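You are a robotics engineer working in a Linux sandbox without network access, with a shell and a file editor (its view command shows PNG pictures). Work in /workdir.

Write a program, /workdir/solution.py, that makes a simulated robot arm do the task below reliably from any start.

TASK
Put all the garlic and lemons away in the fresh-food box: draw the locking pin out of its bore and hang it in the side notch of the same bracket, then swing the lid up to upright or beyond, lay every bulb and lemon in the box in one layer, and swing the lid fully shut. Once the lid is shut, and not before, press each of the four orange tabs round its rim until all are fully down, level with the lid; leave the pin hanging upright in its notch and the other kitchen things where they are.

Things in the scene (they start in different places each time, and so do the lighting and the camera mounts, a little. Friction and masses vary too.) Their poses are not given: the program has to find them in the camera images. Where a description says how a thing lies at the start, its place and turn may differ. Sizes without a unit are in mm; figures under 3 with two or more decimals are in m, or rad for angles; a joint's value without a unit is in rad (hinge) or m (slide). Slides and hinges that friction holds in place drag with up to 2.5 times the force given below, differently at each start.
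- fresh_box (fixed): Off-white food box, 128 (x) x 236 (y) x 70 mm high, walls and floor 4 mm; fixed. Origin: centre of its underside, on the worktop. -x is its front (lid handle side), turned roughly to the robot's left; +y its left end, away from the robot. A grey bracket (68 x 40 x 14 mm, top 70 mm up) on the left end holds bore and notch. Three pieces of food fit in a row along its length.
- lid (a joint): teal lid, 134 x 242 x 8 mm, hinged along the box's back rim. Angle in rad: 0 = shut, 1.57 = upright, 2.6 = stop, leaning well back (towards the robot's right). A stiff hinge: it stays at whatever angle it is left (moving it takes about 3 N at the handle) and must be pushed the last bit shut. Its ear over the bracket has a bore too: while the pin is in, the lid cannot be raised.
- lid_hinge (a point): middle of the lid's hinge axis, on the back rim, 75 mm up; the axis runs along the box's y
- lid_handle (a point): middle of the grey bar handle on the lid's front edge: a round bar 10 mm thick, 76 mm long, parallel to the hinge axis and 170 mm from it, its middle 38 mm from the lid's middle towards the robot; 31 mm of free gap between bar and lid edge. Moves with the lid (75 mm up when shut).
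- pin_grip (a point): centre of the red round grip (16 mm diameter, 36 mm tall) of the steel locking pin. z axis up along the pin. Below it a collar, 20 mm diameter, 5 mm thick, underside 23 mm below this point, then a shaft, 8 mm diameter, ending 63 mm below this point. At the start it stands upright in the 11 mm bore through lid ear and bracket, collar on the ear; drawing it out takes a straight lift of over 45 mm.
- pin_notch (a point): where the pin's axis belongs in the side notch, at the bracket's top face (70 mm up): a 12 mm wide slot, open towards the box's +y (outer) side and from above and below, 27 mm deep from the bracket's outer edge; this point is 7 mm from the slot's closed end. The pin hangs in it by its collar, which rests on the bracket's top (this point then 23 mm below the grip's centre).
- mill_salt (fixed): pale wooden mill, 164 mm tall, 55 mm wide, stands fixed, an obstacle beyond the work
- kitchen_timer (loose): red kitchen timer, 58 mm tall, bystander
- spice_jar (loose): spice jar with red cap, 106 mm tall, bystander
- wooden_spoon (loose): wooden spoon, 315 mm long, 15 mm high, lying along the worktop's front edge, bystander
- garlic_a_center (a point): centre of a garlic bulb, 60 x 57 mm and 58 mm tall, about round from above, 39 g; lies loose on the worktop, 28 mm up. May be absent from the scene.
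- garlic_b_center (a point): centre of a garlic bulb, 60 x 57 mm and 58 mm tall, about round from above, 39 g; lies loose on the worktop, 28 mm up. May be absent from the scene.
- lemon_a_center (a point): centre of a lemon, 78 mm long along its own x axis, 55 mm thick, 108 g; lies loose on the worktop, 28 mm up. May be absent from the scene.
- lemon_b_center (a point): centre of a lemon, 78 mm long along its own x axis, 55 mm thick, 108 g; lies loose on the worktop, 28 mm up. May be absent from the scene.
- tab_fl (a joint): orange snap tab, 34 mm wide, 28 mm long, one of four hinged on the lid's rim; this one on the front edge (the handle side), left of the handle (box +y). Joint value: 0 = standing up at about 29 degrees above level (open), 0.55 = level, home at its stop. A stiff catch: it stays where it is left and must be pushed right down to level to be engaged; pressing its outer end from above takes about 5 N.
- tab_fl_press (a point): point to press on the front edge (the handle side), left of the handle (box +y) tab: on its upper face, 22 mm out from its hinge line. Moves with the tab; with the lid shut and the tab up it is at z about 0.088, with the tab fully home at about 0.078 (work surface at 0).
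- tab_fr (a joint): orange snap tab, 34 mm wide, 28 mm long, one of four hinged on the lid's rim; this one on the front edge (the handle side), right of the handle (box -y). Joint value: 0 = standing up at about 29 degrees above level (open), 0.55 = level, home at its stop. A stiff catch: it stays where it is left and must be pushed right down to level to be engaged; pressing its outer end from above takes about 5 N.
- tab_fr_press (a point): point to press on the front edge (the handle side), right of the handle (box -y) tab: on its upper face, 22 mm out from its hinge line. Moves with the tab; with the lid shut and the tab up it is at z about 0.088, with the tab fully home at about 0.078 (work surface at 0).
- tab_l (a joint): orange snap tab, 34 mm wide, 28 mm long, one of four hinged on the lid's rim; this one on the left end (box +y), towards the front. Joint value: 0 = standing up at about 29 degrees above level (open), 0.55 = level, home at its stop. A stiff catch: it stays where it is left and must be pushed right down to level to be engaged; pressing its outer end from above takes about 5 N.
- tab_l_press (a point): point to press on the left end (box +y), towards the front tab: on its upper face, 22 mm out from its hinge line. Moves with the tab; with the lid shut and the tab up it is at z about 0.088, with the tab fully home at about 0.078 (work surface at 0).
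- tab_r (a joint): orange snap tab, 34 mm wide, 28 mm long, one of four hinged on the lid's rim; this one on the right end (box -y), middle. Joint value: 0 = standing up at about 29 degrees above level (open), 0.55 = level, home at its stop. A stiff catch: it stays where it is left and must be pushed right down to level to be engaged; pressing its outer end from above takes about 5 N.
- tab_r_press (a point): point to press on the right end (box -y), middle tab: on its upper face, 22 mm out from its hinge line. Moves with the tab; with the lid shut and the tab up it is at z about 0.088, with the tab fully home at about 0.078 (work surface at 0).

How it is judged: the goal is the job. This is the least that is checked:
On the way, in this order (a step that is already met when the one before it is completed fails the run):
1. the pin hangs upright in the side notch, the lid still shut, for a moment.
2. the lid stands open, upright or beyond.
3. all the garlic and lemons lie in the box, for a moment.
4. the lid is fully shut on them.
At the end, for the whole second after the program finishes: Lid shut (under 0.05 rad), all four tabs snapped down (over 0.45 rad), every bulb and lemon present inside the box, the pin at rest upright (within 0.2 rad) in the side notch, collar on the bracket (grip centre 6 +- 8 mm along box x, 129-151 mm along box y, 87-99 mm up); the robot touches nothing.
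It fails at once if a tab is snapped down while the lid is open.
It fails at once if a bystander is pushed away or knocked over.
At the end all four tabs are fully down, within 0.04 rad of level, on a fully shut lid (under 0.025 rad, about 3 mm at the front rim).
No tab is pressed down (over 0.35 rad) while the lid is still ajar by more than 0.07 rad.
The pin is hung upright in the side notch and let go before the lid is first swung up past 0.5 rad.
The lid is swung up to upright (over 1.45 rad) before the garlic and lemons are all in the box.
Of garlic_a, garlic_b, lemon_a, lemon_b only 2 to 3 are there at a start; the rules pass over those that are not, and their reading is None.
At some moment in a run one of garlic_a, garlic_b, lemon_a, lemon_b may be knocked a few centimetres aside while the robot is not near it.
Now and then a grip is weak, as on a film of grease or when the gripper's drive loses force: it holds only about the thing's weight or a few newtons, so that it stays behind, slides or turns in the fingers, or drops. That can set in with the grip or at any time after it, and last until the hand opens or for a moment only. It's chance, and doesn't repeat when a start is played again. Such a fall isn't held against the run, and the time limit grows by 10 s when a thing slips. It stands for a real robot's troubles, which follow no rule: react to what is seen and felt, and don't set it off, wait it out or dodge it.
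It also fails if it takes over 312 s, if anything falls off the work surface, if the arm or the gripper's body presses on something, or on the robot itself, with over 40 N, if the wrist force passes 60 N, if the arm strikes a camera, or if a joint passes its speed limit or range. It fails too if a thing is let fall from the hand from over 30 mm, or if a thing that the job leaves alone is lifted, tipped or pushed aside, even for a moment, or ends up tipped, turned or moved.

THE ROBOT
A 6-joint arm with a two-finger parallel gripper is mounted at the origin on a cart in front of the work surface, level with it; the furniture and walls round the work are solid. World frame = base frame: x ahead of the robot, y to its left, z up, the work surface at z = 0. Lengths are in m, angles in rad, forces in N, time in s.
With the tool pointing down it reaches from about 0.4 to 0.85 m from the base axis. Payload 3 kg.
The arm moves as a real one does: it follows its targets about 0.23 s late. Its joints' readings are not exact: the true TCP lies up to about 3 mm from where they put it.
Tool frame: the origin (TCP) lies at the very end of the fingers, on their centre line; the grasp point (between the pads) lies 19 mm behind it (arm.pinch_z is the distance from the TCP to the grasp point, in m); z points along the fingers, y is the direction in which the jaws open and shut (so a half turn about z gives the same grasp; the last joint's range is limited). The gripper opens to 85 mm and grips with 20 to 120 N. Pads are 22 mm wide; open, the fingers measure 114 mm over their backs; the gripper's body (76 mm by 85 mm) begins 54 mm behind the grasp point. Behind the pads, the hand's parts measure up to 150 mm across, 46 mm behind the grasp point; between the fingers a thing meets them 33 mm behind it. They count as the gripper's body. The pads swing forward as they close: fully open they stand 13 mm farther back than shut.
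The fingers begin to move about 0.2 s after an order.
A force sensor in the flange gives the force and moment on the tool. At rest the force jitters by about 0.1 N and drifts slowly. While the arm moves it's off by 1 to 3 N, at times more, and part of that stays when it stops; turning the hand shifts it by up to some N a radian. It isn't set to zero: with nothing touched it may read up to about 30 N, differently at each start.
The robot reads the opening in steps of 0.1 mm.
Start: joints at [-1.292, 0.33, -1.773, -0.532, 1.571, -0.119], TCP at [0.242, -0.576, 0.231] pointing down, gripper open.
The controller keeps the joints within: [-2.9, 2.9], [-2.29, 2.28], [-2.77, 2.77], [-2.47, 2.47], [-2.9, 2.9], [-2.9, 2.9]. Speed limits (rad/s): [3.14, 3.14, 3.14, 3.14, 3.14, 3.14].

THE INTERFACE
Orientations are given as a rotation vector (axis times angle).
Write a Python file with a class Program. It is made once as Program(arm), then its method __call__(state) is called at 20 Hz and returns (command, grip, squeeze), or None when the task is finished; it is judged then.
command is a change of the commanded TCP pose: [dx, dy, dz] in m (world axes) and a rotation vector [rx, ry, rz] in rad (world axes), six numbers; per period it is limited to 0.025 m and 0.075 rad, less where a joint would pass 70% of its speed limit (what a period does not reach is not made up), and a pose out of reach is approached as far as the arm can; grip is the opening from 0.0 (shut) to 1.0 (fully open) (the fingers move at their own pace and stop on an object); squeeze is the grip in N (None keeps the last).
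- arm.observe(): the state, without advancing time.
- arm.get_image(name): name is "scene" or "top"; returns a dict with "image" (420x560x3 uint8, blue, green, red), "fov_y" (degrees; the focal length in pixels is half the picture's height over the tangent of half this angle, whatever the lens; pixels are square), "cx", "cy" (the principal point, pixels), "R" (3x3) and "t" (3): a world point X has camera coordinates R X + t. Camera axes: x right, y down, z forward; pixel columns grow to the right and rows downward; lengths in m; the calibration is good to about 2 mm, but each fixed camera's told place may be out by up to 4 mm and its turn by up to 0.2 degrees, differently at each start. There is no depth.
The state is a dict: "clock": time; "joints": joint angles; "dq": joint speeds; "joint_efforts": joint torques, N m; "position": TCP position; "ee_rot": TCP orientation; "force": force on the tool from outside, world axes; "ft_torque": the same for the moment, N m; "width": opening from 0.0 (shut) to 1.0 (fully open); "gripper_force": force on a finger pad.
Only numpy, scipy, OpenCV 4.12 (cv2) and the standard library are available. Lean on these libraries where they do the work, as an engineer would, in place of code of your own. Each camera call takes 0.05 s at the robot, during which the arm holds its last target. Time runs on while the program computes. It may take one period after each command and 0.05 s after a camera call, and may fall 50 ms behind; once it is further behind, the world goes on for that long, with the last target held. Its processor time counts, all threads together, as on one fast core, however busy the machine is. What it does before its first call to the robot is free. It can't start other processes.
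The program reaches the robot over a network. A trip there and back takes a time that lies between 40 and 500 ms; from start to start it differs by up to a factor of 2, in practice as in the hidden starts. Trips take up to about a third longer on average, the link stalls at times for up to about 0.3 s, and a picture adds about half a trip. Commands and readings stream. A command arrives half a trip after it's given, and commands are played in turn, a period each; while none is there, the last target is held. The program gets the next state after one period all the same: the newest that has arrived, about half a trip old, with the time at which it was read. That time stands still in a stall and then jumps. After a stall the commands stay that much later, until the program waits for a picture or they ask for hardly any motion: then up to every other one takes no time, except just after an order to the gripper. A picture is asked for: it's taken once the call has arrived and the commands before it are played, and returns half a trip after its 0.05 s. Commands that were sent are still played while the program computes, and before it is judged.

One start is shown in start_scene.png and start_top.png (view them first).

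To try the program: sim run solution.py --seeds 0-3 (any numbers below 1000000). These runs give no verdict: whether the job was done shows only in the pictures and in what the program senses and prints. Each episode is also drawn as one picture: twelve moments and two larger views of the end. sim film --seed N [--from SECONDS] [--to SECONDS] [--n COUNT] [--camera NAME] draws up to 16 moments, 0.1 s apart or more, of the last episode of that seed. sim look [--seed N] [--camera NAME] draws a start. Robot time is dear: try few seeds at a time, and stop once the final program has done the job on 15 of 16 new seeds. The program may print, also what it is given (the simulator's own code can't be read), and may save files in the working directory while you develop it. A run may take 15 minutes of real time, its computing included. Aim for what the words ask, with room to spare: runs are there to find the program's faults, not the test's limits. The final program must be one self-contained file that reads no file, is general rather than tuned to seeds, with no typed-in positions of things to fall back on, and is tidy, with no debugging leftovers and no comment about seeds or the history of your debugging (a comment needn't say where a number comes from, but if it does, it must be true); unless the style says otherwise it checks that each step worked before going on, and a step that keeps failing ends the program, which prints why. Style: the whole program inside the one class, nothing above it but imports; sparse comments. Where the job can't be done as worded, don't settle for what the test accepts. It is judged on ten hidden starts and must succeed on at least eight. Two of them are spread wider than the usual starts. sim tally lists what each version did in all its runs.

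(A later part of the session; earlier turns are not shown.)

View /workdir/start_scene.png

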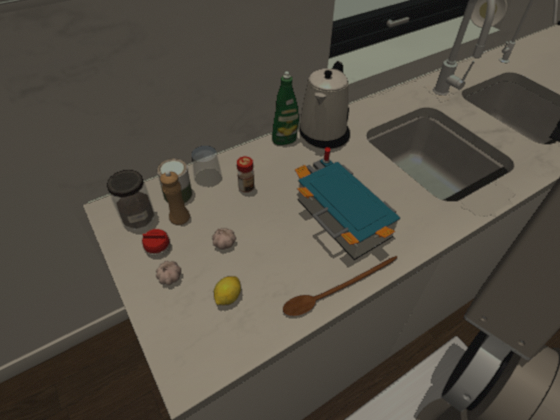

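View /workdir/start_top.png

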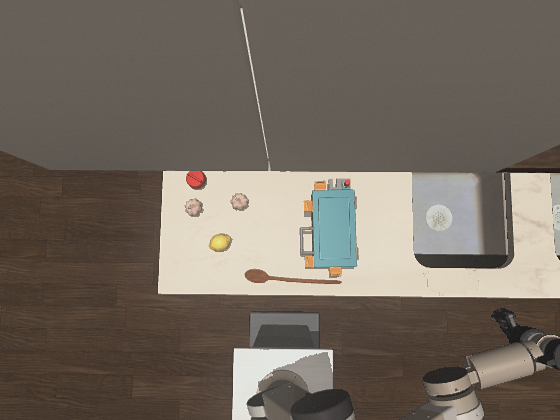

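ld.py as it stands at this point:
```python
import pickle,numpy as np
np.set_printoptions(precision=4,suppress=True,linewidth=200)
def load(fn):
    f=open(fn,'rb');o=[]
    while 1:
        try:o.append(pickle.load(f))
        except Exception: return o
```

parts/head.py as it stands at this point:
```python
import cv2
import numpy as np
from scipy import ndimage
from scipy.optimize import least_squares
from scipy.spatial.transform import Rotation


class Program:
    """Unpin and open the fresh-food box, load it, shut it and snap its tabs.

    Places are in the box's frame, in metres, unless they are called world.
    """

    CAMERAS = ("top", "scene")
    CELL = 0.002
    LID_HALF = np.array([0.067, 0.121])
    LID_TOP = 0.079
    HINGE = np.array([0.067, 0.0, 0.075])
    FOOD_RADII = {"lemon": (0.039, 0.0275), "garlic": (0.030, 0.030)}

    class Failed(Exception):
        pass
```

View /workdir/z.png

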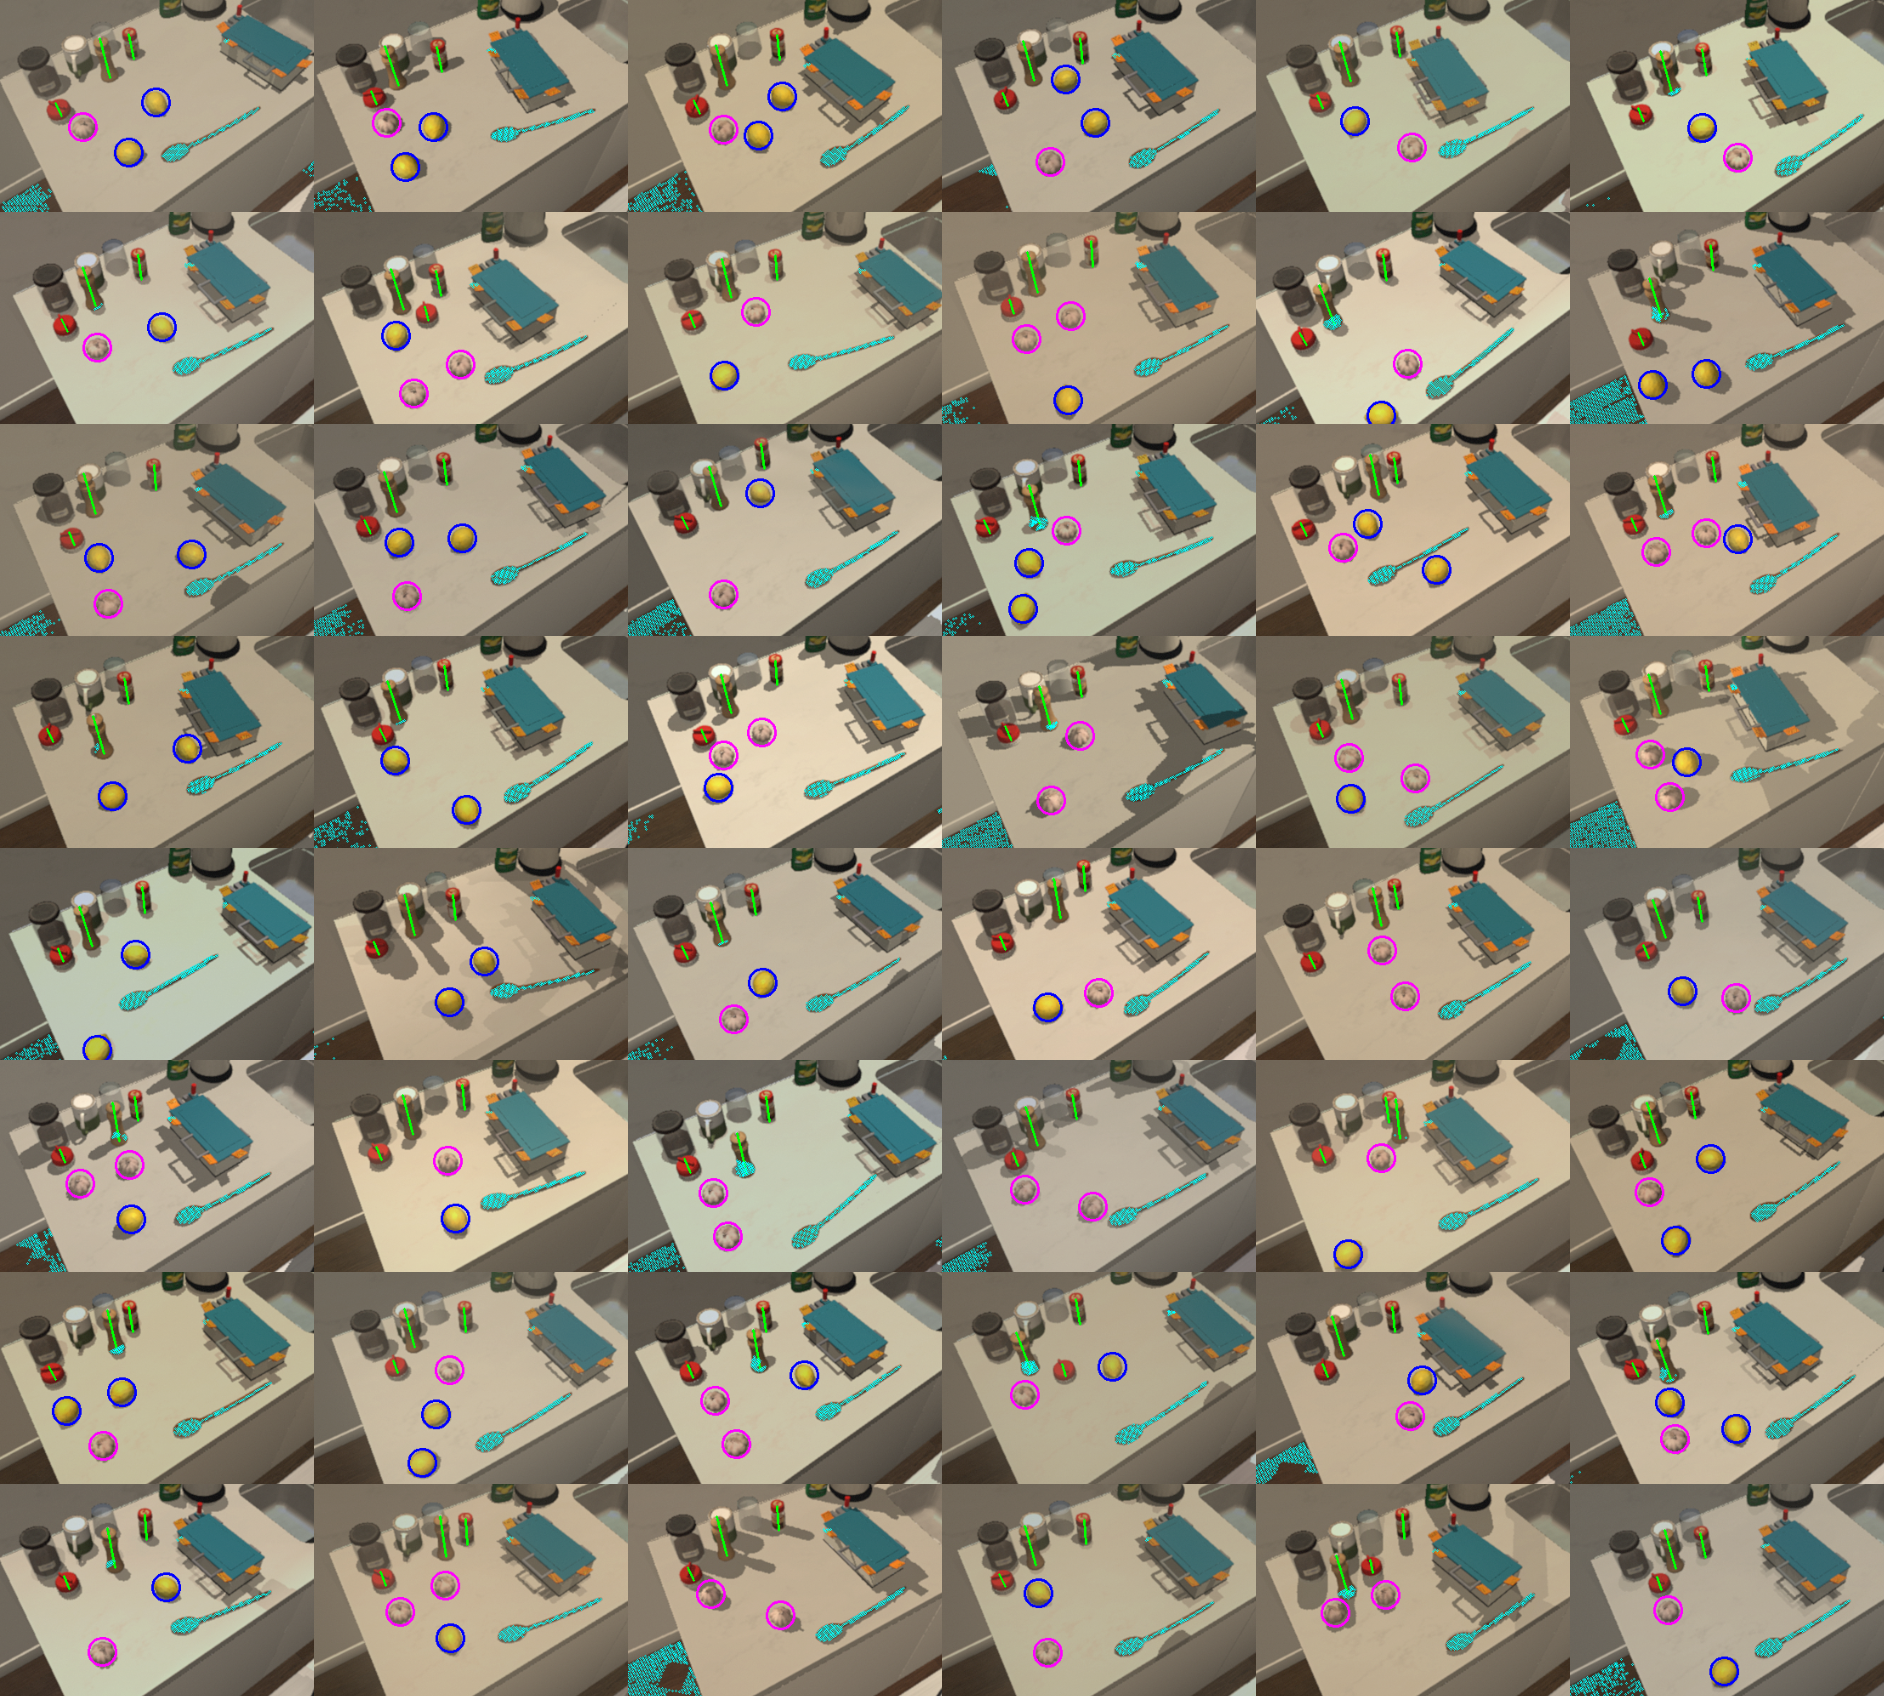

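```bash
cd /workdir; cat > parts/core.py <<'E'
    def __init__(self, arm):
        self.arm = arm
        self.state = arm.observe()
        self.position = np.array(self.state["position"])
        self.rotation = Rotation.from_rotvec(self.state["ee_rot"])
        self.opening, self.squeeze = self.FULL_OPENING, 20.0
        self.forces = [self.state["force"]]
        self.seen_box, self.height_error = {}, 0.0
        self.steps = self.job()

    def __call__(self, state):
        self.state = state
        self.forces = self.forces[-3:] + [state["force"]]
        try:
            return next(self.steps, None)
        except self.Failed as reason:
            print(f"Stopped: {reason}.")
            return None

E
cat > parts/motion.py <<'E'
    # ---- motion

    def to_box(self, world):
        turn, origin = self.frame(self.box)
        return (world - origin - (0, 0, self.height_error)) @ turn

    @property
    def here(self):
        return self.to_box(self.position)

    @property
    def width(self):
        return self.state["width"] * self.FULL_OPENING

    @staticmethod
    def hand(spin=0.0, lean=(0.0, 0.0)):
        """Fingers down and jaws along the box's x; then spun about z and the wrist leant towards (x, y)."""
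        down = Rotation.from_matrix([[0, 1, 0], [1, 0, 0], [0, 0, -1]])
        return Rotation.from_rotvec([-lean[1], lean[0], 0]) * Rotation.from_euler("z", spin) * down

    def world_rotation(self, hand):
        return self.rotation if hand is None else Rotation.from_euler("z", self.box[2]) * hand

    def command(self, position, rotation):
        change = np.r_[position - self.position, (rotation * self.rotation.inv()).as_rotvec()]
        self.position, self.rotation = position, rotation
        return change, self.opening / self.FULL_OPENING, self.squeeze

    def hold(self, seconds):
        end = self.state["clock"] + seconds
        while self.state["clock"] < end:
            yield self.command(self.position, self.rotation)

    def settle(self):
        """Wait for the arm to arrive, and make up any motion that the controller dropped."""
        for _ in range(4):
            start = self.state["clock"]
            while True:
                yield from self.hold(0.04)
                rotation = Rotation.from_rotvec(self.state["ee_rot"])
                miss = np.linalg.norm(self.position - self.state["position"])
                still = np.abs(self.state["dq"]).max() < 0.006
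                if still and miss < 0.0005 and (self.rotation * rotation.inv()).magnitude() < 0.01:
                    yield from self.hold(0.12)
                    return
                if self.state["clock"] - start > (1.3 if still else 3.0):
                    break
            goal = self.position, self.rotation
            self.position, self.rotation = np.array(self.state["position"]), rotation
            yield from self.glide(*goal, 0.1)
        raise self.Failed("the arm does not reach its target")

    def glide(self, position, rotation, speed):
        start, turned = self.position, self.rotation
        shift, turn = position - start, (rotation * turned.inv()).as_rotvec()
        distance = np.linalg.norm(shift)
        seconds = max(1.5 * distance / speed, 1.5 * np.linalg.norm(turn) / 1.2, np.sqrt(6 * distance / 1.2))
        for u in np.linspace(0, 1, int(seconds / self.PERIOD) + 2)[1:]:
            u = u * u * (3 - 2 * u)
            yield self.command(start + u * shift, Rotation.from_rotvec(u * turn) * turned)

    def move(self, point, hand=None, speed=0.35):
        yield from self.glide(self.to_world(point), self.world_rotation(hand), speed)

    def rise(self, height, speed=0.2):
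        if self.here[2] < height:
            yield from self.move(np.r_[self.here[:2], height], speed=speed)

    def set_opening(self, opening):
        self.opening = opening
        yield from self.hold(0.55)
        for _ in range(20):
            before = self.width
            yield from self.hold(0.09)
            if abs(self.width - before) < 0.00015:
                return

    def tare(self):
        yield from self.settle()
        self.zero = np.mean(self.forces, axis=0)

    @property
    def load(self):
        return (self.state["force"] - self.zero) @ self.frame(self.box)[0]

    def feel(self, point, speed, limit):
        """Move straight until the load passes the limit, and then ease off. Returns where that was, or None.

        The arm is stiff and its readings are late, so the target never runs far ahead of them.
        """
        start, first = self.position, np.array(self.state["position"])
        shift = self.to_world(point) - start
        length = np.linalg.norm(shift) + 1e-9
        direction, sent, deadline = shift / length, 0.0, np.inf
        while np.linalg.norm(self.load) < limit:
            done = (self.state["position"] - first) @ direction
            if sent == length:
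                deadline = min(deadline, self.state["clock"] + 1.0)
                if done > length - 0.0003 or self.state["clock"] > deadline:
                    return None
            sent = min(length, sent + speed * self.PERIOD, max(sent, done + 0.5 * speed + 0.0005))
            yield self.command(start + sent * direction, self.rotation)
        contact, self.met = np.array(self.state["position"]), self.load
        yield self.command(contact - direction * (0.0007 + 0.1 * speed), self.rotation)
        return self.to_box(contact)

E
cat > build.sh <<'E'
cat parts/head.py parts/core.py $1 parts/motion.py parts/vision.py
E
sed -i 's/^    CELL = 0.002/    PERIOD = 0.05\n    FULL_OPENING = 0.085\n    CELL = 0.002/' parts/head.py
cat > parts/ex2.py <<'E'
    def job(self):
        self.find_box(self.look()); self.opening=0; self.squeeze=60
        H=self.hand(); P=lambda *a: print(round(self.state['clock'],1),*a)
        def z(name,x,y,h):
            yield from self.rise(.13); yield from self.move([x,y,.13],H); yield from self.move([x,y,h+.005],speed=.1); yield from self.tare()
            c=yield from self.feel([x,y,h-.005],.0015,3)
            pk=0
            for _ in range(12):
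                pk=max(pk,np.linalg.norm(self.load)); yield from self.hold(.01)
            P(name,c is not None and (c*1000).round(2),'peak',round(pk,1)); return c
        c=yield from z('lid',-.055,.028,.079); self.height_error+=c[2]-.079
        yield from z('lidmid',0,0,.079)
        yield from z('table',-.15,.04,0)
        yield from z('bracket',.012,.146,.07)
        y0=None
        for spin in (0,np.pi/2):
            yield from self.rise(.12); yy=-.146
            for d in (2,6,14,22,30,37,44,51,58):
                yield from self.move([.045,yy,self.here[2]],self.hand(spin)); yield from self.move([.045,yy,.079-d/1000],speed=.1); yield from self.tare()
                c=yield from self.feel([.045,-.12,.079-d/1000],.004,3); pk=0
                for _ in range(10):
                    pk=max(pk,np.linalg.norm(self.load)); yield from self.hold(.01)
                P(spin,d,(c*1000).round(2),'peak',round(pk,1)); yy=c[1]-(.006 if d<20 else .012)
        yield from self.rise(.15)

E
sh build.sh parts/ex2.py > ex2.py; sim run ex2.py --seeds 3
```

```text
seed 3: ran (33.92 s)
  peaks (forces smoothed over 0.04 s; joint_speed as a share of its limit): {'wrist_N': 23.87, 'joint_speed': 0.21}
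  printed:
    10.4 lid [-55.39  28.    78.64] peak 9.7
    17.4 lidmid [-0.24  0.12 78.96] peak 11.0
    24.1 table [-149.97   40.09    2.71] peak 3.8
    Stopped: the arm does not reach its target.
seed 3 drawn, picture: /workdir/pics/film_51_3.png
1 run
```

```bash
cd /workdir; cat > parts/dbg.py <<'E'

import pickle as _pk, os as _os
_Base = Program
class Program(_Base):
    def __init__(self, arm):
        k = 0
        while _os.path.exists(f'/workdir/logs/r{k}.log'): k += 1
        self._f = open(f'/workdir/logs/r{k}.log', 'wb'); self._i = open(f'/workdir/logs/r{k}.img', 'wb'); print('log', k)
        super().__init__(arm)
    def __call__(self, state):
        r = super().__call__(state)
        _pk.dump((dict(state), self.position.copy(), self.opening, getattr(self,'box',None), self.height_error), self._f); self._f.flush()
        return r
    def picture(self, name):
        v = super().picture(name)
        _pk.dump((name, self.state['clock'], {k: v[k] for k in ('image','fov_y','cx','cy','R','t','box')}, getattr(self,'box',None)), self._i); self._i.flush()
        return v
E
mkdir -p logs; (sh build.sh parts/ex2.py; cat parts/dbg.py) > ex2.py; sim run ex2.py --seeds 3; python3 - <<'E'
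from ld import *
L=load('logs/r0.log')
for i,(st,p,g,b,h) in enumerate(L):
    if st['clock']>20.5 and i%3==0 and i<720: print(round(st['clock'],2),p,((st['position']-p)*1000).round(2),st['force'].round(1),np.abs(st['dq']).max().round(4))
E
```

```text
seed 3: ran (33.92 s)
  peaks (forces smoothed over 0.04 s; joint_speed as a share of its limit): {'wrist_N': 23.87, 'joint_speed': 0.21}
  printed:
    log 0
    10.4 lid [-55.39  28.    78.64] peak 9.7
    17.4 lidmid [-0.24  0.12 78.96] peak 11.0
    24.1 table [-149.97   40.09    2.71] peak 3.8
    Stopped: the arm does not reach its target.
seed 3 drawn, picture: /workdir/pics/film_52_3.png
1 run
20.57 [0.6071 0.0522 0.0069] [-0.54 -0.03 22.76] [3.5 0.1 0.6] 0.2182
20.71 [0.6071 0.0522 0.0046] [-1.7   0.02 14.05] [ 2.1 -0.6  0.5] 0.1741
20.87 [0.6071 0.0522 0.0046] [-2.91  0.07  4.77] [3.1 0.8 0.7] 0.1184
21.01 [0.6071 0.0522 0.0046] [-1.46  0.    1.41] [2.8 0.5 0.2] 0.0577
21.17 [0.6071 0.0522 0.0046] [-0.63 -0.03  0.2 ] [ 2.1 -0.1  0.8] 0.0153
21.31 [0.6071 0.0522 0.0046] [-0.29 -0.04 -0.  ] [ 2.2 -0.   1.2] 0.0057
21.47 [0.6071 0.0522 0.0046] [-0.12 -0.04  0.05] [2.3 0.  0.8] 0.0018
21.62 [0.6071 0.0522 0.0043] [-0.06 -0.04  0.28] [ 2.2 -0.5  0.7] 0.0037
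21.77 [0.6071 0.0522 0.0041] [-0.02 -0.04  0.49] [ 2.3 -0.3  1.2] 0.006
21.92 [0.6071 0.0522 0.0039] [-0.02 -0.04  0.56] [ 2.5 -0.4  1. ] 0.0037
22.07 [0.6071 0.0522 0.0037] [-0.02 -0.04  0.58] [2.5 0.2 0.8] 0.0051
22.21 [0.6071 0.0522 0.0034] [-0.   -0.04  0.6 ] [ 2.6 -0.2  0.8] 0.003
22.37 [0.6071 0.0522 0.0032] [-0.01 -0.04  0.59] [2.7 0.2 1. ] 0.0031
22.52 [0.6071 0.0522 0.003 ] [-0.   -0.04  0.59] [ 2.5 -0.   1. ] 0.0035
22.67 [0.6071 0.0522 0.0028] [-0.   -0.05  0.59] [2.4 0.1 1.3] 0.0039
22.81 [0.6071 0.0522 0.0025] [ 0.01 -0.05  0.62] [2.5 0.4 1. ] 0.0048
22.97 [0.6071 0.0522 0.0023] [ 0.04 -0.05  0.64] [2.9 0.5 1.6] 0.0054
23.11 [0.6071 0.0522 0.0021] [ 0.05 -0.05  0.66] [2.8 0.8 1.8] 0.0072
23.27 [0.6071 0.0522 0.0019] [ 0.09 -0.05  0.69] [2.9 1.2 2.5] 0.0057
23.41 [0.6072 0.0522 0.0032] [ 0.    0.   -0.85] [3.3 2.6 2. ] 0.0049
23.56 [0.6072 0.0522 0.0032] [-0.27 -0.01 -1.41] [0.  1.1 0.2] 0.0049
23.71 [0.6072 0.0522 0.0032] [-0.34 -0.02 -1.55] [-0.6  0.7 -1.1] 0.0023
23.87 [0.6072 0.0522 0.0032] [-0.34 -0.01 -1.55] [-0.4  0.9 -0.7] 0.0016
24.02 [0.6072 0.0522 0.0032] [-0.34 -0.   -1.54] [-0.3  0.9 -0.9] 0.0024
24.17 [0.6072 0.0522 0.0117] [ -0.33  -0.01 -10.  ] [-0.4  0.5 -1. ] 0.0027
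24.32 [0.6072 0.0522 0.0331] [ -0.18  -0.04 -31.02] [-2.3 -0.2 -0.9] 0.0301
24.47 [0.6072 0.0522 0.0614] [  1.17  -0.08 -53.28] [ 0.3 -0.6 -1.5] 0.1728
24.62 [0.6072 0.0522 0.0908] [  3.41  -0.16 -66.49] [ 2.7  0.5 -0.3] 0.3567
24.77 [0.6072 0.0522 0.1152] [  4.44  -0.19 -67.03] [ 3.  -0.5 -1.1] 0.4655
24.92 [0.6072 0.0522 0.1286] [  2.96  -0.14 -54.22] [2.9 0.4 0.2] 0.5168
25.07 [0.6103 0.0477 0.1296] [ -3.13   4.43 -31.54] [2.7 0.1 0.2] 0.4535
25.21 [0.6244 0.0273 0.1296] [-17.39  24.84 -13.1 ] [2.7 0.2 0.2] 0.2813
25.36 [ 0.646  -0.0038  0.1296] [-37.68  55.94  -3.98] [ 2.8 -0.1  0. ] 0.1391
25.51 [ 0.6705 -0.0393  0.1296] [-52.86  81.64   2.97] [1.4 0.7 1.1] 0.2972
25.66 [ 0.6936 -0.0725  0.1296] [-59.19  91.     4.49] [3.  0.8 0.9] 0.4665
25.81 [ 0.7107 -0.0972  0.1296] [-54.37  84.78   4.94] [3.1 1.8 0.5] 0.6058
25.97 [ 0.7174 -0.1069  0.1296] [-36.61  59.47   5.2 ] [ 3.4 -0.1 -1.7] 0.6414
26.12 [ 0.7174 -0.1069  0.1251] [-16.94  30.28   9.84] [ 2.5  0.1 -0.1] 0.5247
26.26 [ 0.7174 -0.1069  0.1139] [-5.35 12.57 20.93] [3.2 0.2 1. ] 0.2707
26.42 [ 0.7174 -0.1069  0.0997] [-1.06  4.24 30.5 ] [3.7 0.3 0.3] 0.1149
26.57 [ 0.7174 -0.1069  0.0861] [-1.52  1.82 33.3 ] [1.8 0.2 1. ] 0.1885
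26.72 [ 0.7174 -0.1069  0.0767] [ 1.51  0.1  33.22] [ 2.5 -0.4  0.6] 0.2112
26.87 [ 0.7174 -0.1069  0.0746] [ 1.9  -0.35 22.11] [ 2.6 -0.1  0.7] 0.1961
27.02 [ 0.7174 -0.1069  0.0746] [ 0.83 -0.2   9.55] [2.  0.1 0.2] 0.1391
27.17 [ 0.7174 -0.1069  0.0746] [ 0.35 -0.12  3.02] [ 2.6 -0.7  0.4] 0.0547
27.31 [ 0.7174 -0.1069  0.0746] [ 0.81 -0.24  1.92] [1.6 0.1 7.2] 0.0172
27.46 [ 0.7174 -0.1069  0.0746] [ 1.02 -0.29  1.72] [1.4 0.4 8.5] 0.0063
27.62 [ 0.7174 -0.1069  0.0746] [ 1.08 -0.32  1.66] [1.5 0.4 9. ] 0.0018
27.76 [ 0.7174 -0.1069  0.0746] [ 1.11 -0.32  1.67] [1.6 0.2 9.1] 0.0025
27.91 [ 0.7174 -0.1069  0.0746] [ 1.11 -0.32  1.65] [1.3 0.2 9.5] 0.0031
28.07 [ 0.7174 -0.1069  0.0746] [ 1.11 -0.31  1.65] [ 1.3 -0.   9.3] 0.003
28.22 [ 0.7179 -0.1071  0.0755] [ 0.55 -0.16  0.82] [1.4 0.5 9.5] 0.0021
28.37 [ 0.7174 -0.1069  0.0746] [ 1.11 -0.32  1.65] [1.2 0.5 9.3] 0.0026
28.52 [ 0.7174 -0.1069  0.0746] [ 1.12 -0.32  1.66] [1.4 0.3 9.5] 0.0018
28.67 [ 0.7174 -0.1069  0.0746] [ 1.12 -0.32  1.66] [1.3 0.3 9.3] 0.0039
28.82 [ 0.7174 -0.1069  0.0746] [ 0.82 -0.24  1.35] [ 1.7  0.8 13. ] 0.0015
28.96 [ 0.7174 -0.1069  0.0746] [ 0.79 -0.24  1.33] [ 2.1  0.6 13.4] 0.0013
29.12 [ 0.7174 -0.1069  0.0746] [ 0.78 -0.24  1.32] [ 2.3  0.6 13.2] 0.0013
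29.27 [ 0.7174 -0.1069  0.0746] [ 0.78 -0.24  1.32] [ 2.   0.4 13.4] 0.0026
29.41 [ 0.7174 -0.1069  0.0746] [ 0.78 -0.24  1.32] [ 2.1  0.5 13.6] 0.0024
29.57 [ 0.7174 -0.1069  0.0746] [ 0.79 -0.24  1.32] [ 2.3  0.7 13.4] 0.0039
29.68 [ 0.7174 -0.1069  0.0746] [ 0.79 -0.24  1.32] [ 2.2  0.6 13.6] 0.0031
29.87 [ 0.7174 -0.1069  0.0746] [ 0.78 -0.24  1.31] [ 2.1  0.7 13.5] 0.0034
30.01 [ 0.7174 -0.1069  0.0746] [ 0.73 -0.24  1.12] [ 2.4  0.4 17.1] 0.011
30.17 [ 0.7174 -0.1069  0.0746] [ 0.7  -0.22  0.89] [ 2.7  0.6 20.4] 0.0021
30.31 [ 0.7174 -0.1069  0.0746] [ 0.69 -0.21  0.86] [ 2.6  0.5 20.5] 0.0016
30.47 [ 0.7174 -0.1069  0.0746] [ 0.69 -0.23  0.86] [ 2.6  0.4 20.7] 0.003
30.62 [ 0.7174 -0.1069  0.0746] [ 0.69 -0.22  0.86] [ 2.7  0.6 20.5] 0.0031
30.77 [ 0.7174 -0.1069  0.0746] [ 0.69 -0.22  0.85] [ 2.8  0.4 20.7] 0.0038
30.89 [ 0.7174 -0.1069  0.0746] [ 0.7  -0.22  0.87] [ 2.9  0.6 20.7] 0.0016
31.07 [ 0.7174 -0.1069  0.0746] [ 0.69 -0.23  0.86] [ 2.6  0.5 20.7] 0.0018
31.22 [ 0.7174 -0.1069  0.0746] [ 0.69 -0.22  0.85] [ 2.6  0.7 20.8] 0.0032
31.36 [ 0.7174 -0.1069  0.0746] [ 0.69 -0.22  0.85] [ 2.8  0.7 20.2] 0.0018
31.52 [ 0.7174 -0.1069  0.0746] [ 0.69 -0.22  0.85] [ 2.8  0.7 20.7] 0.0036
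31.66 [ 0.7174 -0.1069  0.0746] [ 0.69 -0.23  0.85] [ 2.7  0.8 20.7] 0.0024
31.82 [ 0.7174 -0.1069  0.0746] [ 0.69 -0.22  0.86] [ 2.7  0.6 20.8] 0.0014
31.97 [ 0.7174 -0.1069  0.0746] [ 0.69 -0.22  0.85] [ 2.7  0.7 20.5] 0.0033
32.12 [ 0.7174 -0.1069  0.0746] [ 0.69 -0.22  0.86] [ 2.8  0.6 20.7] 0.003
32.27 [ 0.7174 -0.1069  0.0746] [ 0.69 -0.22  0.85] [ 2.8  0.5 20.6] 0.0018
32.42 [ 0.7177 -0.107   0.0751] [ 0.34 -0.11  0.42] [ 2.9  0.7 20.8] 0.003
```

```bash
cd /workdir; python3 - <<'E'
from ld import *
L=load('logs/r0.log')
for i,(st,p,g,b,h) in enumerate(L):
    t=st['clock']
    if 9.2<t<10.7 or 16.2<t<17.6 or 23.1<t<23.8 or (t<7.5 and i%8==0) or (13<t<14.6 and i%3==0): print(i,round(st['clock'],2),(p*1000).round(2),(st['position']*1000).round(2),st['force'].round(1),np.abs(st['dq']).max().round(4))
E
```

```text
0 0.0 [ 242.37 -575.47  230.63] [ 242.04 -575.97  230.73] [3.7 0.3 0.9] 0.0015
8 0.72 [ 266.64 -539.1   223.76] [ 242.51 -573.49  228.81] [ 3.3 -0.8 -0.9] 0.125
16 1.11 [ 320.46 -458.46  208.51] [ 271.38 -532.7   222.66] [ 4.5 -0.7 -0.2] 0.3569
24 1.51 [ 391.38 -352.17  188.43] [ 326.98 -450.96  207.26] [ 2.6 -1.5 -0.5] 0.47
32 1.92 [ 466.97 -238.9   167.02] [ 399.99 -342.66  187.01] [ 3.5 -1.3 -1.3] 0.6256
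40 2.32 [ 534.78 -137.28  147.81] [ 472.63 -232.72  169.38] [ 3.8 -0.8  0.1] 0.6208
48 2.72 [582.38 -65.96 134.33] [ 535.56 -132.8   148.49] [ 3.4  0.4 -0.1] 0.4631
56 3.12 [597.66 -43.06 129.33] [581.7  -65.33 136.42] [2.  0.  0.5] 0.2274
64 3.52 [597.66 -43.06  97.41] [595.68 -44.05 125.7 ] [ 1.8  0.4 -0.1] 0.1278
72 3.91 [597.66 -43.06  84.  ] [599.12 -43.67  97.81] [2.7 1.  0.4] 0.2274
80 4.32 [597.66 -43.06  84.  ] [597.94 -43.36  85.16] [2.4 0.1 0.6] 0.0119
88 4.72 [597.66 -43.06  84.  ] [597.77 -43.32  84.63] [1.6 0.1 1.1] 0.004
96 5.12 [597.66 -43.06  84.  ] [597.73 -43.32  84.58] [1.8 0.1 1.1] 0.0015
104 5.52 [597.66 -43.06  84.  ] [597.73 -43.31  84.57] [1.7 0.6 1. ] 0.002
112 5.92 [597.66 -43.06  83.78] [597.48 -43.26  83.78] [ 2.8 -0.   0.7] 0.0011
120 6.32 [597.66 -43.06  83.18] [597.52 -42.65  83.77] [ 2.8 -0.1  0.9] 0.0043
128 6.72 [597.66 -43.06  82.58] [597.4  -42.61  82.79] [2.6 0.6 1.1] 0.0265
136 7.12 [597.66 -43.06  81.98] [597.65 -42.67  82.49] [2.2 0.  0.9] 0.0042
178 9.22 [597.66 -43.06  78.83] [597.51 -42.64  79.24] [2.3 0.4 0.3] 0.0048
179 9.27 [597.66 -43.06  78.75] [597.52 -42.64  79.17] [2.3 0.2 0.5] 0.0037
180 9.32 [597.66 -43.06  78.68] [597.54 -42.64  79.11] [2.4 0.2 0.3] 0.0046
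181 9.37 [597.66 -43.06  78.6 ] [597.54 -42.64  79.04] [2.1 0.3 0.3] 0.0064
182 9.42 [597.66 -43.06  78.53] [597.56 -42.65  78.98] [2.2 0.3 0.3] 0.0034
183 9.47 [597.66 -43.06  78.45] [597.57 -42.65  78.91] [2.1 0.3 0.4] 0.0064
184 9.52 [597.66 -43.06  78.38] [597.58 -42.65  78.85] [2.3 0.3 0.3] 0.0038
185 9.55 [597.66 -43.06  78.3 ] [597.59 -42.66  78.8 ] [2.2 0.2 0.7] 0.0061
186 9.61 [597.66 -43.06  78.23] [597.6  -42.66  78.73] [2.2 0.2 0.6] 0.0047
187 9.67 [597.66 -43.06  78.15] [597.62 -42.66  78.67] [1.6 0.4 1.9] 0.0062
188 9.72 [597.65 -42.67  79.49] [597.65 -42.67  78.64] [0.  0.6 3.6] 0.005
189 9.76 [597.65 -42.67  79.49] [597.67 -42.68  78.62] [-0.6  0.5  4.7] 0.0258
190 9.81 [597.65 -42.67  79.49] [597.71 -42.68  78.61] [-1.8  0.6  5.5] 0.0044
191 9.87 [597.65 -42.67  79.49] [597.74 -42.69  78.59] [-4.1  1.2  7.8] 0.0032
192 9.92 [597.65 -42.67  79.49] [597.76 -42.69  78.59] [-2.4  0.9  6.8] 0.0025
193 9.97 [597.65 -42.67  79.49] [597.76 -42.69  78.6 ] [-2.3  0.7  6.6] 0.0031
194 10.02 [597.65 -42.67  79.49] [597.76 -42.68  78.59] [-2.3  1.2  6.7] 0.0025
195 10.06 [597.65 -42.67  79.49] [597.75 -42.69  78.59] [-2.6  0.9  6.9] 0.0022
196 10.12 [597.65 -42.67  79.49] [597.77 -42.69  78.6 ] [-2.5  0.8  6.6] 0.002
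197 10.17 [597.65 -42.67  79.49] [597.76 -42.69  78.6 ] [-2.2  0.9  6.7] 0.0035
198 10.22 [597.65 -42.67  79.49] [597.76 -42.69  78.59] [-2.4  0.8  6.8] 0.0015
199 10.27 [597.65 -42.67  79.49] [597.75 -42.69  78.59] [-2.6  0.9  6.8] 0.0034
200 10.32 [597.65 -42.67  79.49] [597.76 -42.69  78.59] [-2.5  1.   6.7] 0.0014
201 10.37 [597.65 -42.67  80.65] [597.76 -42.68  78.59] [-2.6  1.   6.5] 0.002
202 10.42 [597.65 -42.67  83.86] [597.76 -42.69  78.6 ] [-2.7  0.7  7. ] 0.0039
203 10.47 [597.65 -42.67  88.64] [597.76 -42.69  78.59] [-2.5  1.   6.7] 0.0014
204 10.52 [597.65 -42.67  94.56] [597.76 -42.69  78.59] [-2.5  0.7  6.8] 0.0033
205 10.57 [597.65 -42.67 101.15] [597.75 -42.68  78.58] [-2.5  1.1  6.7] 0.0011
206 10.61 [597.65 -42.67 107.97] [597.75 -42.68  78.59] [-2.3  1.   6.8] 0.0015
207 10.67 [597.65 -42.67 114.57] [597.75 -42.69  78.63] [-0.9  0.4  3.5] 0.0191
255 13.07 [571.12 -98.78  83.49] [571.15 -98.77  83.71] [1.9 0.6 0.1] 0.0023
258 13.22 [571.12 -98.78  83.26] [571.13 -98.77  83.66] [ 2.  -0.   0.5] 0.0026
261 13.37 [571.12 -98.78  83.04] [571.12 -98.77  83.57] [2.1 0.4 0.1] 0.0029
264 13.52 [571.12 -98.78  82.81] [571.12 -98.77  83.39] [2.2 0.2 0.5] 0.0056
267 13.67 [571.12 -98.78  82.59] [571.12 -98.78  83.18] [2.6 0.7 0.3] 0.0037
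270 13.82 [571.12 -98.78  82.36] [571.12 -98.77  82.96] [2.5 0.2 0.7] 0.0042
273 13.97 [571.12 -98.78  82.14] [571.11 -98.77  82.72] [2.4 0.4 0.5] 0.0035
276 14.12 [571.12 -98.78  81.91] [571.12 -98.77  82.5 ] [2.3 1.  0.5] 0.0045
279 14.27 [571.12 -98.78  81.69] [571.12 -98.78  82.28] [2.  0.9 0.4] 0.0055
282 14.42 [571.12 -98.78  81.46] [571.12 -98.77  82.06] [2.4 0.2 0.6] 0.0065
285 14.56 [571.12 -98.78  81.24] [571.12 -98.77  81.84] [ 2.2  0.5 -0. ] 0.0054
318 16.22 [571.12 -98.78  78.76] [571.19 -98.54  79.35] [ 2.4 -0.3  1. ] 0.0036
319 16.27 [571.12 -98.78  78.69] [571.19 -98.53  79.27] [ 2.6 -0.2  1.2] 0.0066
320 16.32 [571.12 -98.78  78.61] [571.19 -98.53  79.2 ] [ 2.6 -0.2  1.1] 0.0051
321 16.37 [571.12 -98.78  78.54] [571.2  -98.53  79.14] [ 2.5 -0.3  0.9] 0.0025
322 16.41 [571.12 -98.78  78.46] [571.19 -98.53  79.07] [ 2.3 -0.5  1.1] 0.0036
323 16.47 [571.12 -98.78  78.39] [571.19 -98.53  78.97] [ 2.3 -0.2  1.1] 0.0061
324 16.52 [571.12 -98.78  78.31] [571.19 -98.53  78.9 ] [ 2.3 -0.2  0.9] 0.0045
325 16.57 [571.12 -98.78  78.24] [571.19 -98.54  78.83] [ 2.5 -0.1  0.8] 0.0052
326 16.61 [571.12 -98.78  78.16] [571.19 -98.53  78.76] [2.4 0.2 0.6] 0.0057
327 16.67 [571.12 -98.78  78.09] [571.19 -98.53  78.67] [ 2.1 -0.1  0.9] 0.0042
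328 16.71 [571.12 -98.78  78.01] [571.21 -98.54  78.64] [ 1.7 -0.3  1.5] 0.0077
329 16.77 [571.24 -98.54  79.45] [571.24 -98.54  78.6 ] [-0.3  0.3  3.4] 0.0055
330 16.82 [571.24 -98.54  79.45] [571.26 -98.56  78.58] [-1.9  0.4  4.9] 0.0039
331 16.87 [571.24 -98.54  79.45] [571.3  -98.57  78.56] [-2.6  0.9  6. ] 0.0056
332 16.92 [571.24 -98.54  79.45] [571.32 -98.58  78.55] [-5.1  1.6  8.6] 0.0025
333 16.97 [571.24 -98.54  79.45] [571.37 -98.6   78.55] [-4.3  1.5  8.3] 0.0028
334 17.02 [571.24 -98.54  79.45] [571.37 -98.6   78.55] [-3.1  1.5  7.8] 0.0018
335 17.06 [571.24 -98.54  79.45] [571.37 -98.59  78.55] [-3.   1.3  7.5] 0.0035
336 17.11 [571.24 -98.54  79.45] [571.37 -98.59  78.56] [-2.9  1.5  7.6] 0.0018
337 17.17 [571.24 -98.54  79.45] [571.36 -98.59  78.54] [-3.   1.4  7.6] 0.0024
338 17.21 [571.24 -98.54  79.45] [571.37 -98.59  78.55] [-2.9  1.2  7.6] 0.0031
339 17.27 [571.24 -98.54  79.45] [571.38 -98.58  78.56] [-3.   1.4  7.4] 0.0015
340 17.32 [571.24 -98.54  79.45] [571.37 -98.59  78.55] [-2.9  1.6  7.5] 0.0029
341 17.36 [571.24 -98.54  79.45] [571.37 -98.58  78.56] [-3.2  1.5  7.6] 0.0028
342 17.4 [571.24 -98.54  80.62] [571.37 -98.59  78.55] [-3.4  1.5  7.3] 0.0018
343 17.47 [571.24 -98.54  83.82] [571.37 -98.59  78.55] [-3.3  1.6  7.7] 0.0013
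344 17.51 [571.24 -98.54  88.61] [571.37 -98.58  78.55] [-3.1  1.3  7.6] 0.0022
345 17.57 [571.24 -98.54  94.53] [571.37 -98.6   78.56] [-3.   1.6  7.6] 0.0021
456 23.11 [607.14  52.23   2.09] [607.19  52.18   2.75] [2.8 0.8 1.8] 0.0072
457 23.17 [607.14  52.23   2.01] [607.21  52.18   2.68] [2.8 1.1 1.8] 0.0035
458 23.22 [607.14  52.23   1.94] [607.22  52.18   2.62] [3.  1.1 2.2] 0.0038
459 23.27 [607.14  52.23   1.86] [607.23  52.18   2.55] [2.9 1.2 2.5] 0.0057
460 23.32 [607.14  52.23   1.79] [607.24  52.18   2.49] [3.2 1.1 3. ] 0.0052
461 23.37 [607.14  52.23   1.71] [607.26  52.18   2.43] [3.  0.8 3.4] 0.0054
462 23.41 [607.23  52.2    3.2 ] [607.23  52.2    2.35] [3.3 2.6 2. ] 0.0049
463 23.47 [607.23  52.2    3.2 ] [607.12  52.17   2.12] [ 1.4  0.3 -0.1] 0.0094
464 23.52 [607.23  52.2    3.2 ] [607.02  52.18   1.92] [ 0.6  0.7 -0.1] 0.003
465 23.56 [607.23  52.2    3.2 ] [606.96  52.19   1.79] [0.  1.1 0.2] 0.0049
466 23.62 [607.23  52.2    3.2 ] [606.91  52.19   1.66] [-0.   0.8 -0.3] 0.0023
467 23.66 [607.23  52.2    3.2 ] [606.9   52.18   1.66] [-0.3  0.7 -0.7] 0.0026
468 23.71 [607.23  52.2    3.2 ] [606.9   52.18   1.65] [-0.6  0.7 -1.1] 0.0023
469 23.77 [607.23  52.2    3.2 ] [606.9   52.19   1.65] [-0.8  0.6 -1. ] 0.0025
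```

```bash
cd /workdir; cat > parts/ex3.py <<'E'
    def job(self):
        self.find_box(self.look()); self.opening=0; self.squeeze=60
        H=self.hand()
        yield from self.move([-.055,.028,.12],H); yield from self.move([-.055,.028,.095],H); yield from self.hold(1.5)
        def trace(name,steps,T=24):
            p0=self.state['position'].copy(); f0=self.state['force'].copy(); c0=self.position.copy(); o=[];f=[]
            k=np.argmax(np.abs(np.sum(steps,axis=0))) if np.abs(np.sum(steps,axis=0)).max()>1e-5 else 2
            for i in range(len(steps)+T):
                yield self.command(self.position+(steps[i] if i<len(steps) else 0),self.rotation); o.append((self.state['position']-p0)[k]*1000); f.append((self.state['force']-f0)[2])
            print(name,'cmd',((self.position-c0)*1000).round(2),'got',((self.state['position']-p0)*1000).round(2),np.round(o[::3],2).tolist(),'F',np.round(f[::3],0).tolist())
        z=np.array([0,0,.001])
        yield from trace('up1.3',[1.3*z]); yield from trace('up1.3',[1.3*z]); yield from trace('dn1.3',[-1.3*z]); yield from trace('up.5',[.5*z])
        yield from trace('up4x.3',[.3*z]*4); yield from trace('ramp+ret',[-.075*z]*20+[1.3*z]); yield from trace('ramp+ret4',[-.075*z]*20+[.33*z]*4)
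        yield from trace('y',[np.array([0,.001,0])]);yield from trace('y',[np.array([0,-.001,0])])
        yield from self.move([-.055,.028,.080],H); yield from self.hold(1.2)
        for i in range(7): yield from trace('press',[-.1*z]*5,16)
        for i in range(3): yield from trace('back',[1*z],24)
        yield from self.rise(.12)

E
(sh build.sh parts/ex3.py; cat parts/dbg.py) > ex2.py; sim run ex2.py --seeds 3
```

```text
seed 3: ran (33.06 s)
  peaks (forces smoothed over 0.04 s; joint_speed as a share of its limit): {'wrist_N': 43.01, 'joint_speed': 0.2}
  printed:
    log 1
    up1.3 cmd [0.  0.  1.3] got [-0.27  0.05  0.91] [-0.01, -0.01, -0.01, -0.02, -0.01, -0.02, -0.27, 0.64, 0.91] F [0.0, -0.0, -0.0, 0.0, 0.0, 0.0, -1.0, -1.0, -0.0]
    up1.3 cmd [0.  0.  1.3] got [-0.31  0.06  1.19] [0.04, 0.14, 0.75, 1.09, 1.16, 1.18, 1.18, 1.18, 1.19] F [-0.0, -0.0, 0.0, 0.0, 0.0, 0.0, -0.0, 0.0, 0.0]
    dn1.3 cmd [ 0.   0.  -1.3] got [ 0.89 -0.17 -0.4 ] [-0.0, 0.01, 0.0, -0.01, -0.01, 0.05, 0.71, -0.14, -0.4] F [0.0, 0.0, 0.0, 0.0, -0.0, -1.0, -1.0, -1.0, -1.0]
    up.5 cmd [0.  0.  0.5] got [-0.01  0.   -0.1 ] [-0.04, -0.09, -0.1, -0.1, -0.09, -0.09, -0.1, -0.09, -0.1] F [-0.0, -0.0, 0.0, 0.0, 0.0, 0.0, 0.0, 0.0, 0.0]
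    up4x.3 cmd [0.  0.  1.2] got [-0.37  0.07  1.33] [0.0, -0.0, 0.0, -0.23, 0.74, 1.12, 1.26, 1.3, 1.34, 1.33] F [0.0, 0.0, -0.0, 1.0, 0.0, 0.0, 0.0, 0.0, 0.0, 0.0]
    ramp+ret cmd [ 0.   0.  -0.2] got [0.37 0.19 0.35] [0.01, 0.01, 0.01, 0.02, 0.01, 0.01, 0.01, 0.01, 0.01, 0.01, 0.01, 0.01, 0.34, 0.34, 0.34] F [-0.0, 0.0, -0.0, -0.0, 0.0, -0.0, 0.0, -0.0, -0.0, -0.0, -0.0, -0.0, -0.0, -0.0, -1.0]
    ramp+ret4 cmd [ 0.    0.   -0.18] got [-0.28 -0.22 -0.84] [-0.01, -0.01, -0.73, -0.93, -1.11, -1.37, -1.43, -1.44, -1.57, -1.58, -1.58, -1.57, -1.58, -1.58, -2.06, -1.11] F [-0.0, -0.0, 1.0, 1.0, 1.0, 1.0, 0.0, 0.0, 0.0, 0.0, 0.0, 0.0, 0.0, 0.0, 1.0, 1.0]
    y cmd [0. 1. 0.] got [0.12 1.03 0.3 ] [-0.02, -0.02, 0.07, 0.88, 1.03, 1.04, 1.03, 1.04, 1.03] F [0.0, 1.0, 1.0, 0.0, 0.0, -0.0, 0.0, 0.0, 0.0]
    y cmd [ 0. -1.  0.] got [0.01 0.   0.01] [0.01, 0.01, 0.01, 0.01, 0.01, 0.01, -0.0, 0.0, 0.0] F [0.0, 0.0, 0.0, 0.0, 1.0, 0.0, 0.0, 1.0, 0.0]
    press cmd [ 0.   0.  -0.5] got [ 0.01  0.   -0.5 ] [0.0, -0.01, -0.1, -0.33, -0.45, -0.49, -0.5] F [0.0, -0.0, -0.0, -0.0, -0.0, -0.0, -0.0]
    press cmd [ 0.   0.  -0.5] got [ 0.05 -0.01 -0.52] [0.0, -0.01, -0.0, -0.15, -0.5, -0.52, -0.52] F [0.0, 0.0, -0.0, -0.0, 0.0, 0.0, 0.0]
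    press cmd [ 0.   0.  -0.5] got [-0.48  0.1  -0.85] [0.01, 0.0, 0.01, 0.0, -0.27, -0.81, -0.86] F [0.0, -0.0, 0.0, 0.0, -0.0, -0.0, -0.0]
    press cmd [ 0.   0.  -0.5] got [ 0.16 -0.03 -0.17] [-0.01, 0.01, -0.0, -0.01, -0.16, -0.16, -0.16] F [0.0, 0.0, 0.0, -0.0, 10.0, 11.0, 11.0]
    press cmd [ 0.   0.  -0.5] got [ 0.25 -0.04 -0.08] [-0.0, 0.0, -0.03, -0.07, -0.09, -0.08, -0.09] F [0.0, 0.0, 3.0, 5.0, 7.0, 6.0, 6.0]
    press cmd [ 0.   0.  -0.5] got [ 0.25 -0.04 -0.08] [-0.0, 0.01, -0.0, -0.01, -0.07, -0.09, -0.08] F [0.0, 0.0, 0.0, 0.0, 4.0, 6.0, 6.0]
    press cmd [ 0.   0.  -0.5] got [ 0.16 -0.03 -0.12] [-0.01, -0.01, -0.05, -0.09, -0.12, -0.12, -0.12] F [-0.0, 0.0, 3.0, 7.0, 9.0, 10.0, 10.0]
    back cmd [0. 0. 1.] got [ 0.  0. -0.] [-0.01, -0.01, 0.01, -0.01, -0.01, -0.02, -0.01, -0.0, -0.0] F [-0.0, -0.0, -0.0, 0.0, -0.0, 0.0, -0.0, 0.0, -0.0]
    back cmd [0. 0. 1.] got [-0.01 -0.   -0.  ] [0.0, -0.0, -0.01, 0.0, -0.01, -0.0, -0.01, 0.0, -0.0] F [-0.0, -0.0, -0.0, -0.0, -0.0, 0.0, 0.0, -0.0, 0.0]
    back cmd [0. 0. 1.] got [0. 0. 0.] [0.01, -0.0, 0.01, -0.01, 0.0, -0.01, 0.0, -0.01, 0.0] F [0.0, -0.0, -0.0, -0.0, -0.0, -0.0, -0.0, -0.0, -0.0]
seed 3 drawn, picture: /workdir/pics/film_53_3.png
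1 run
```

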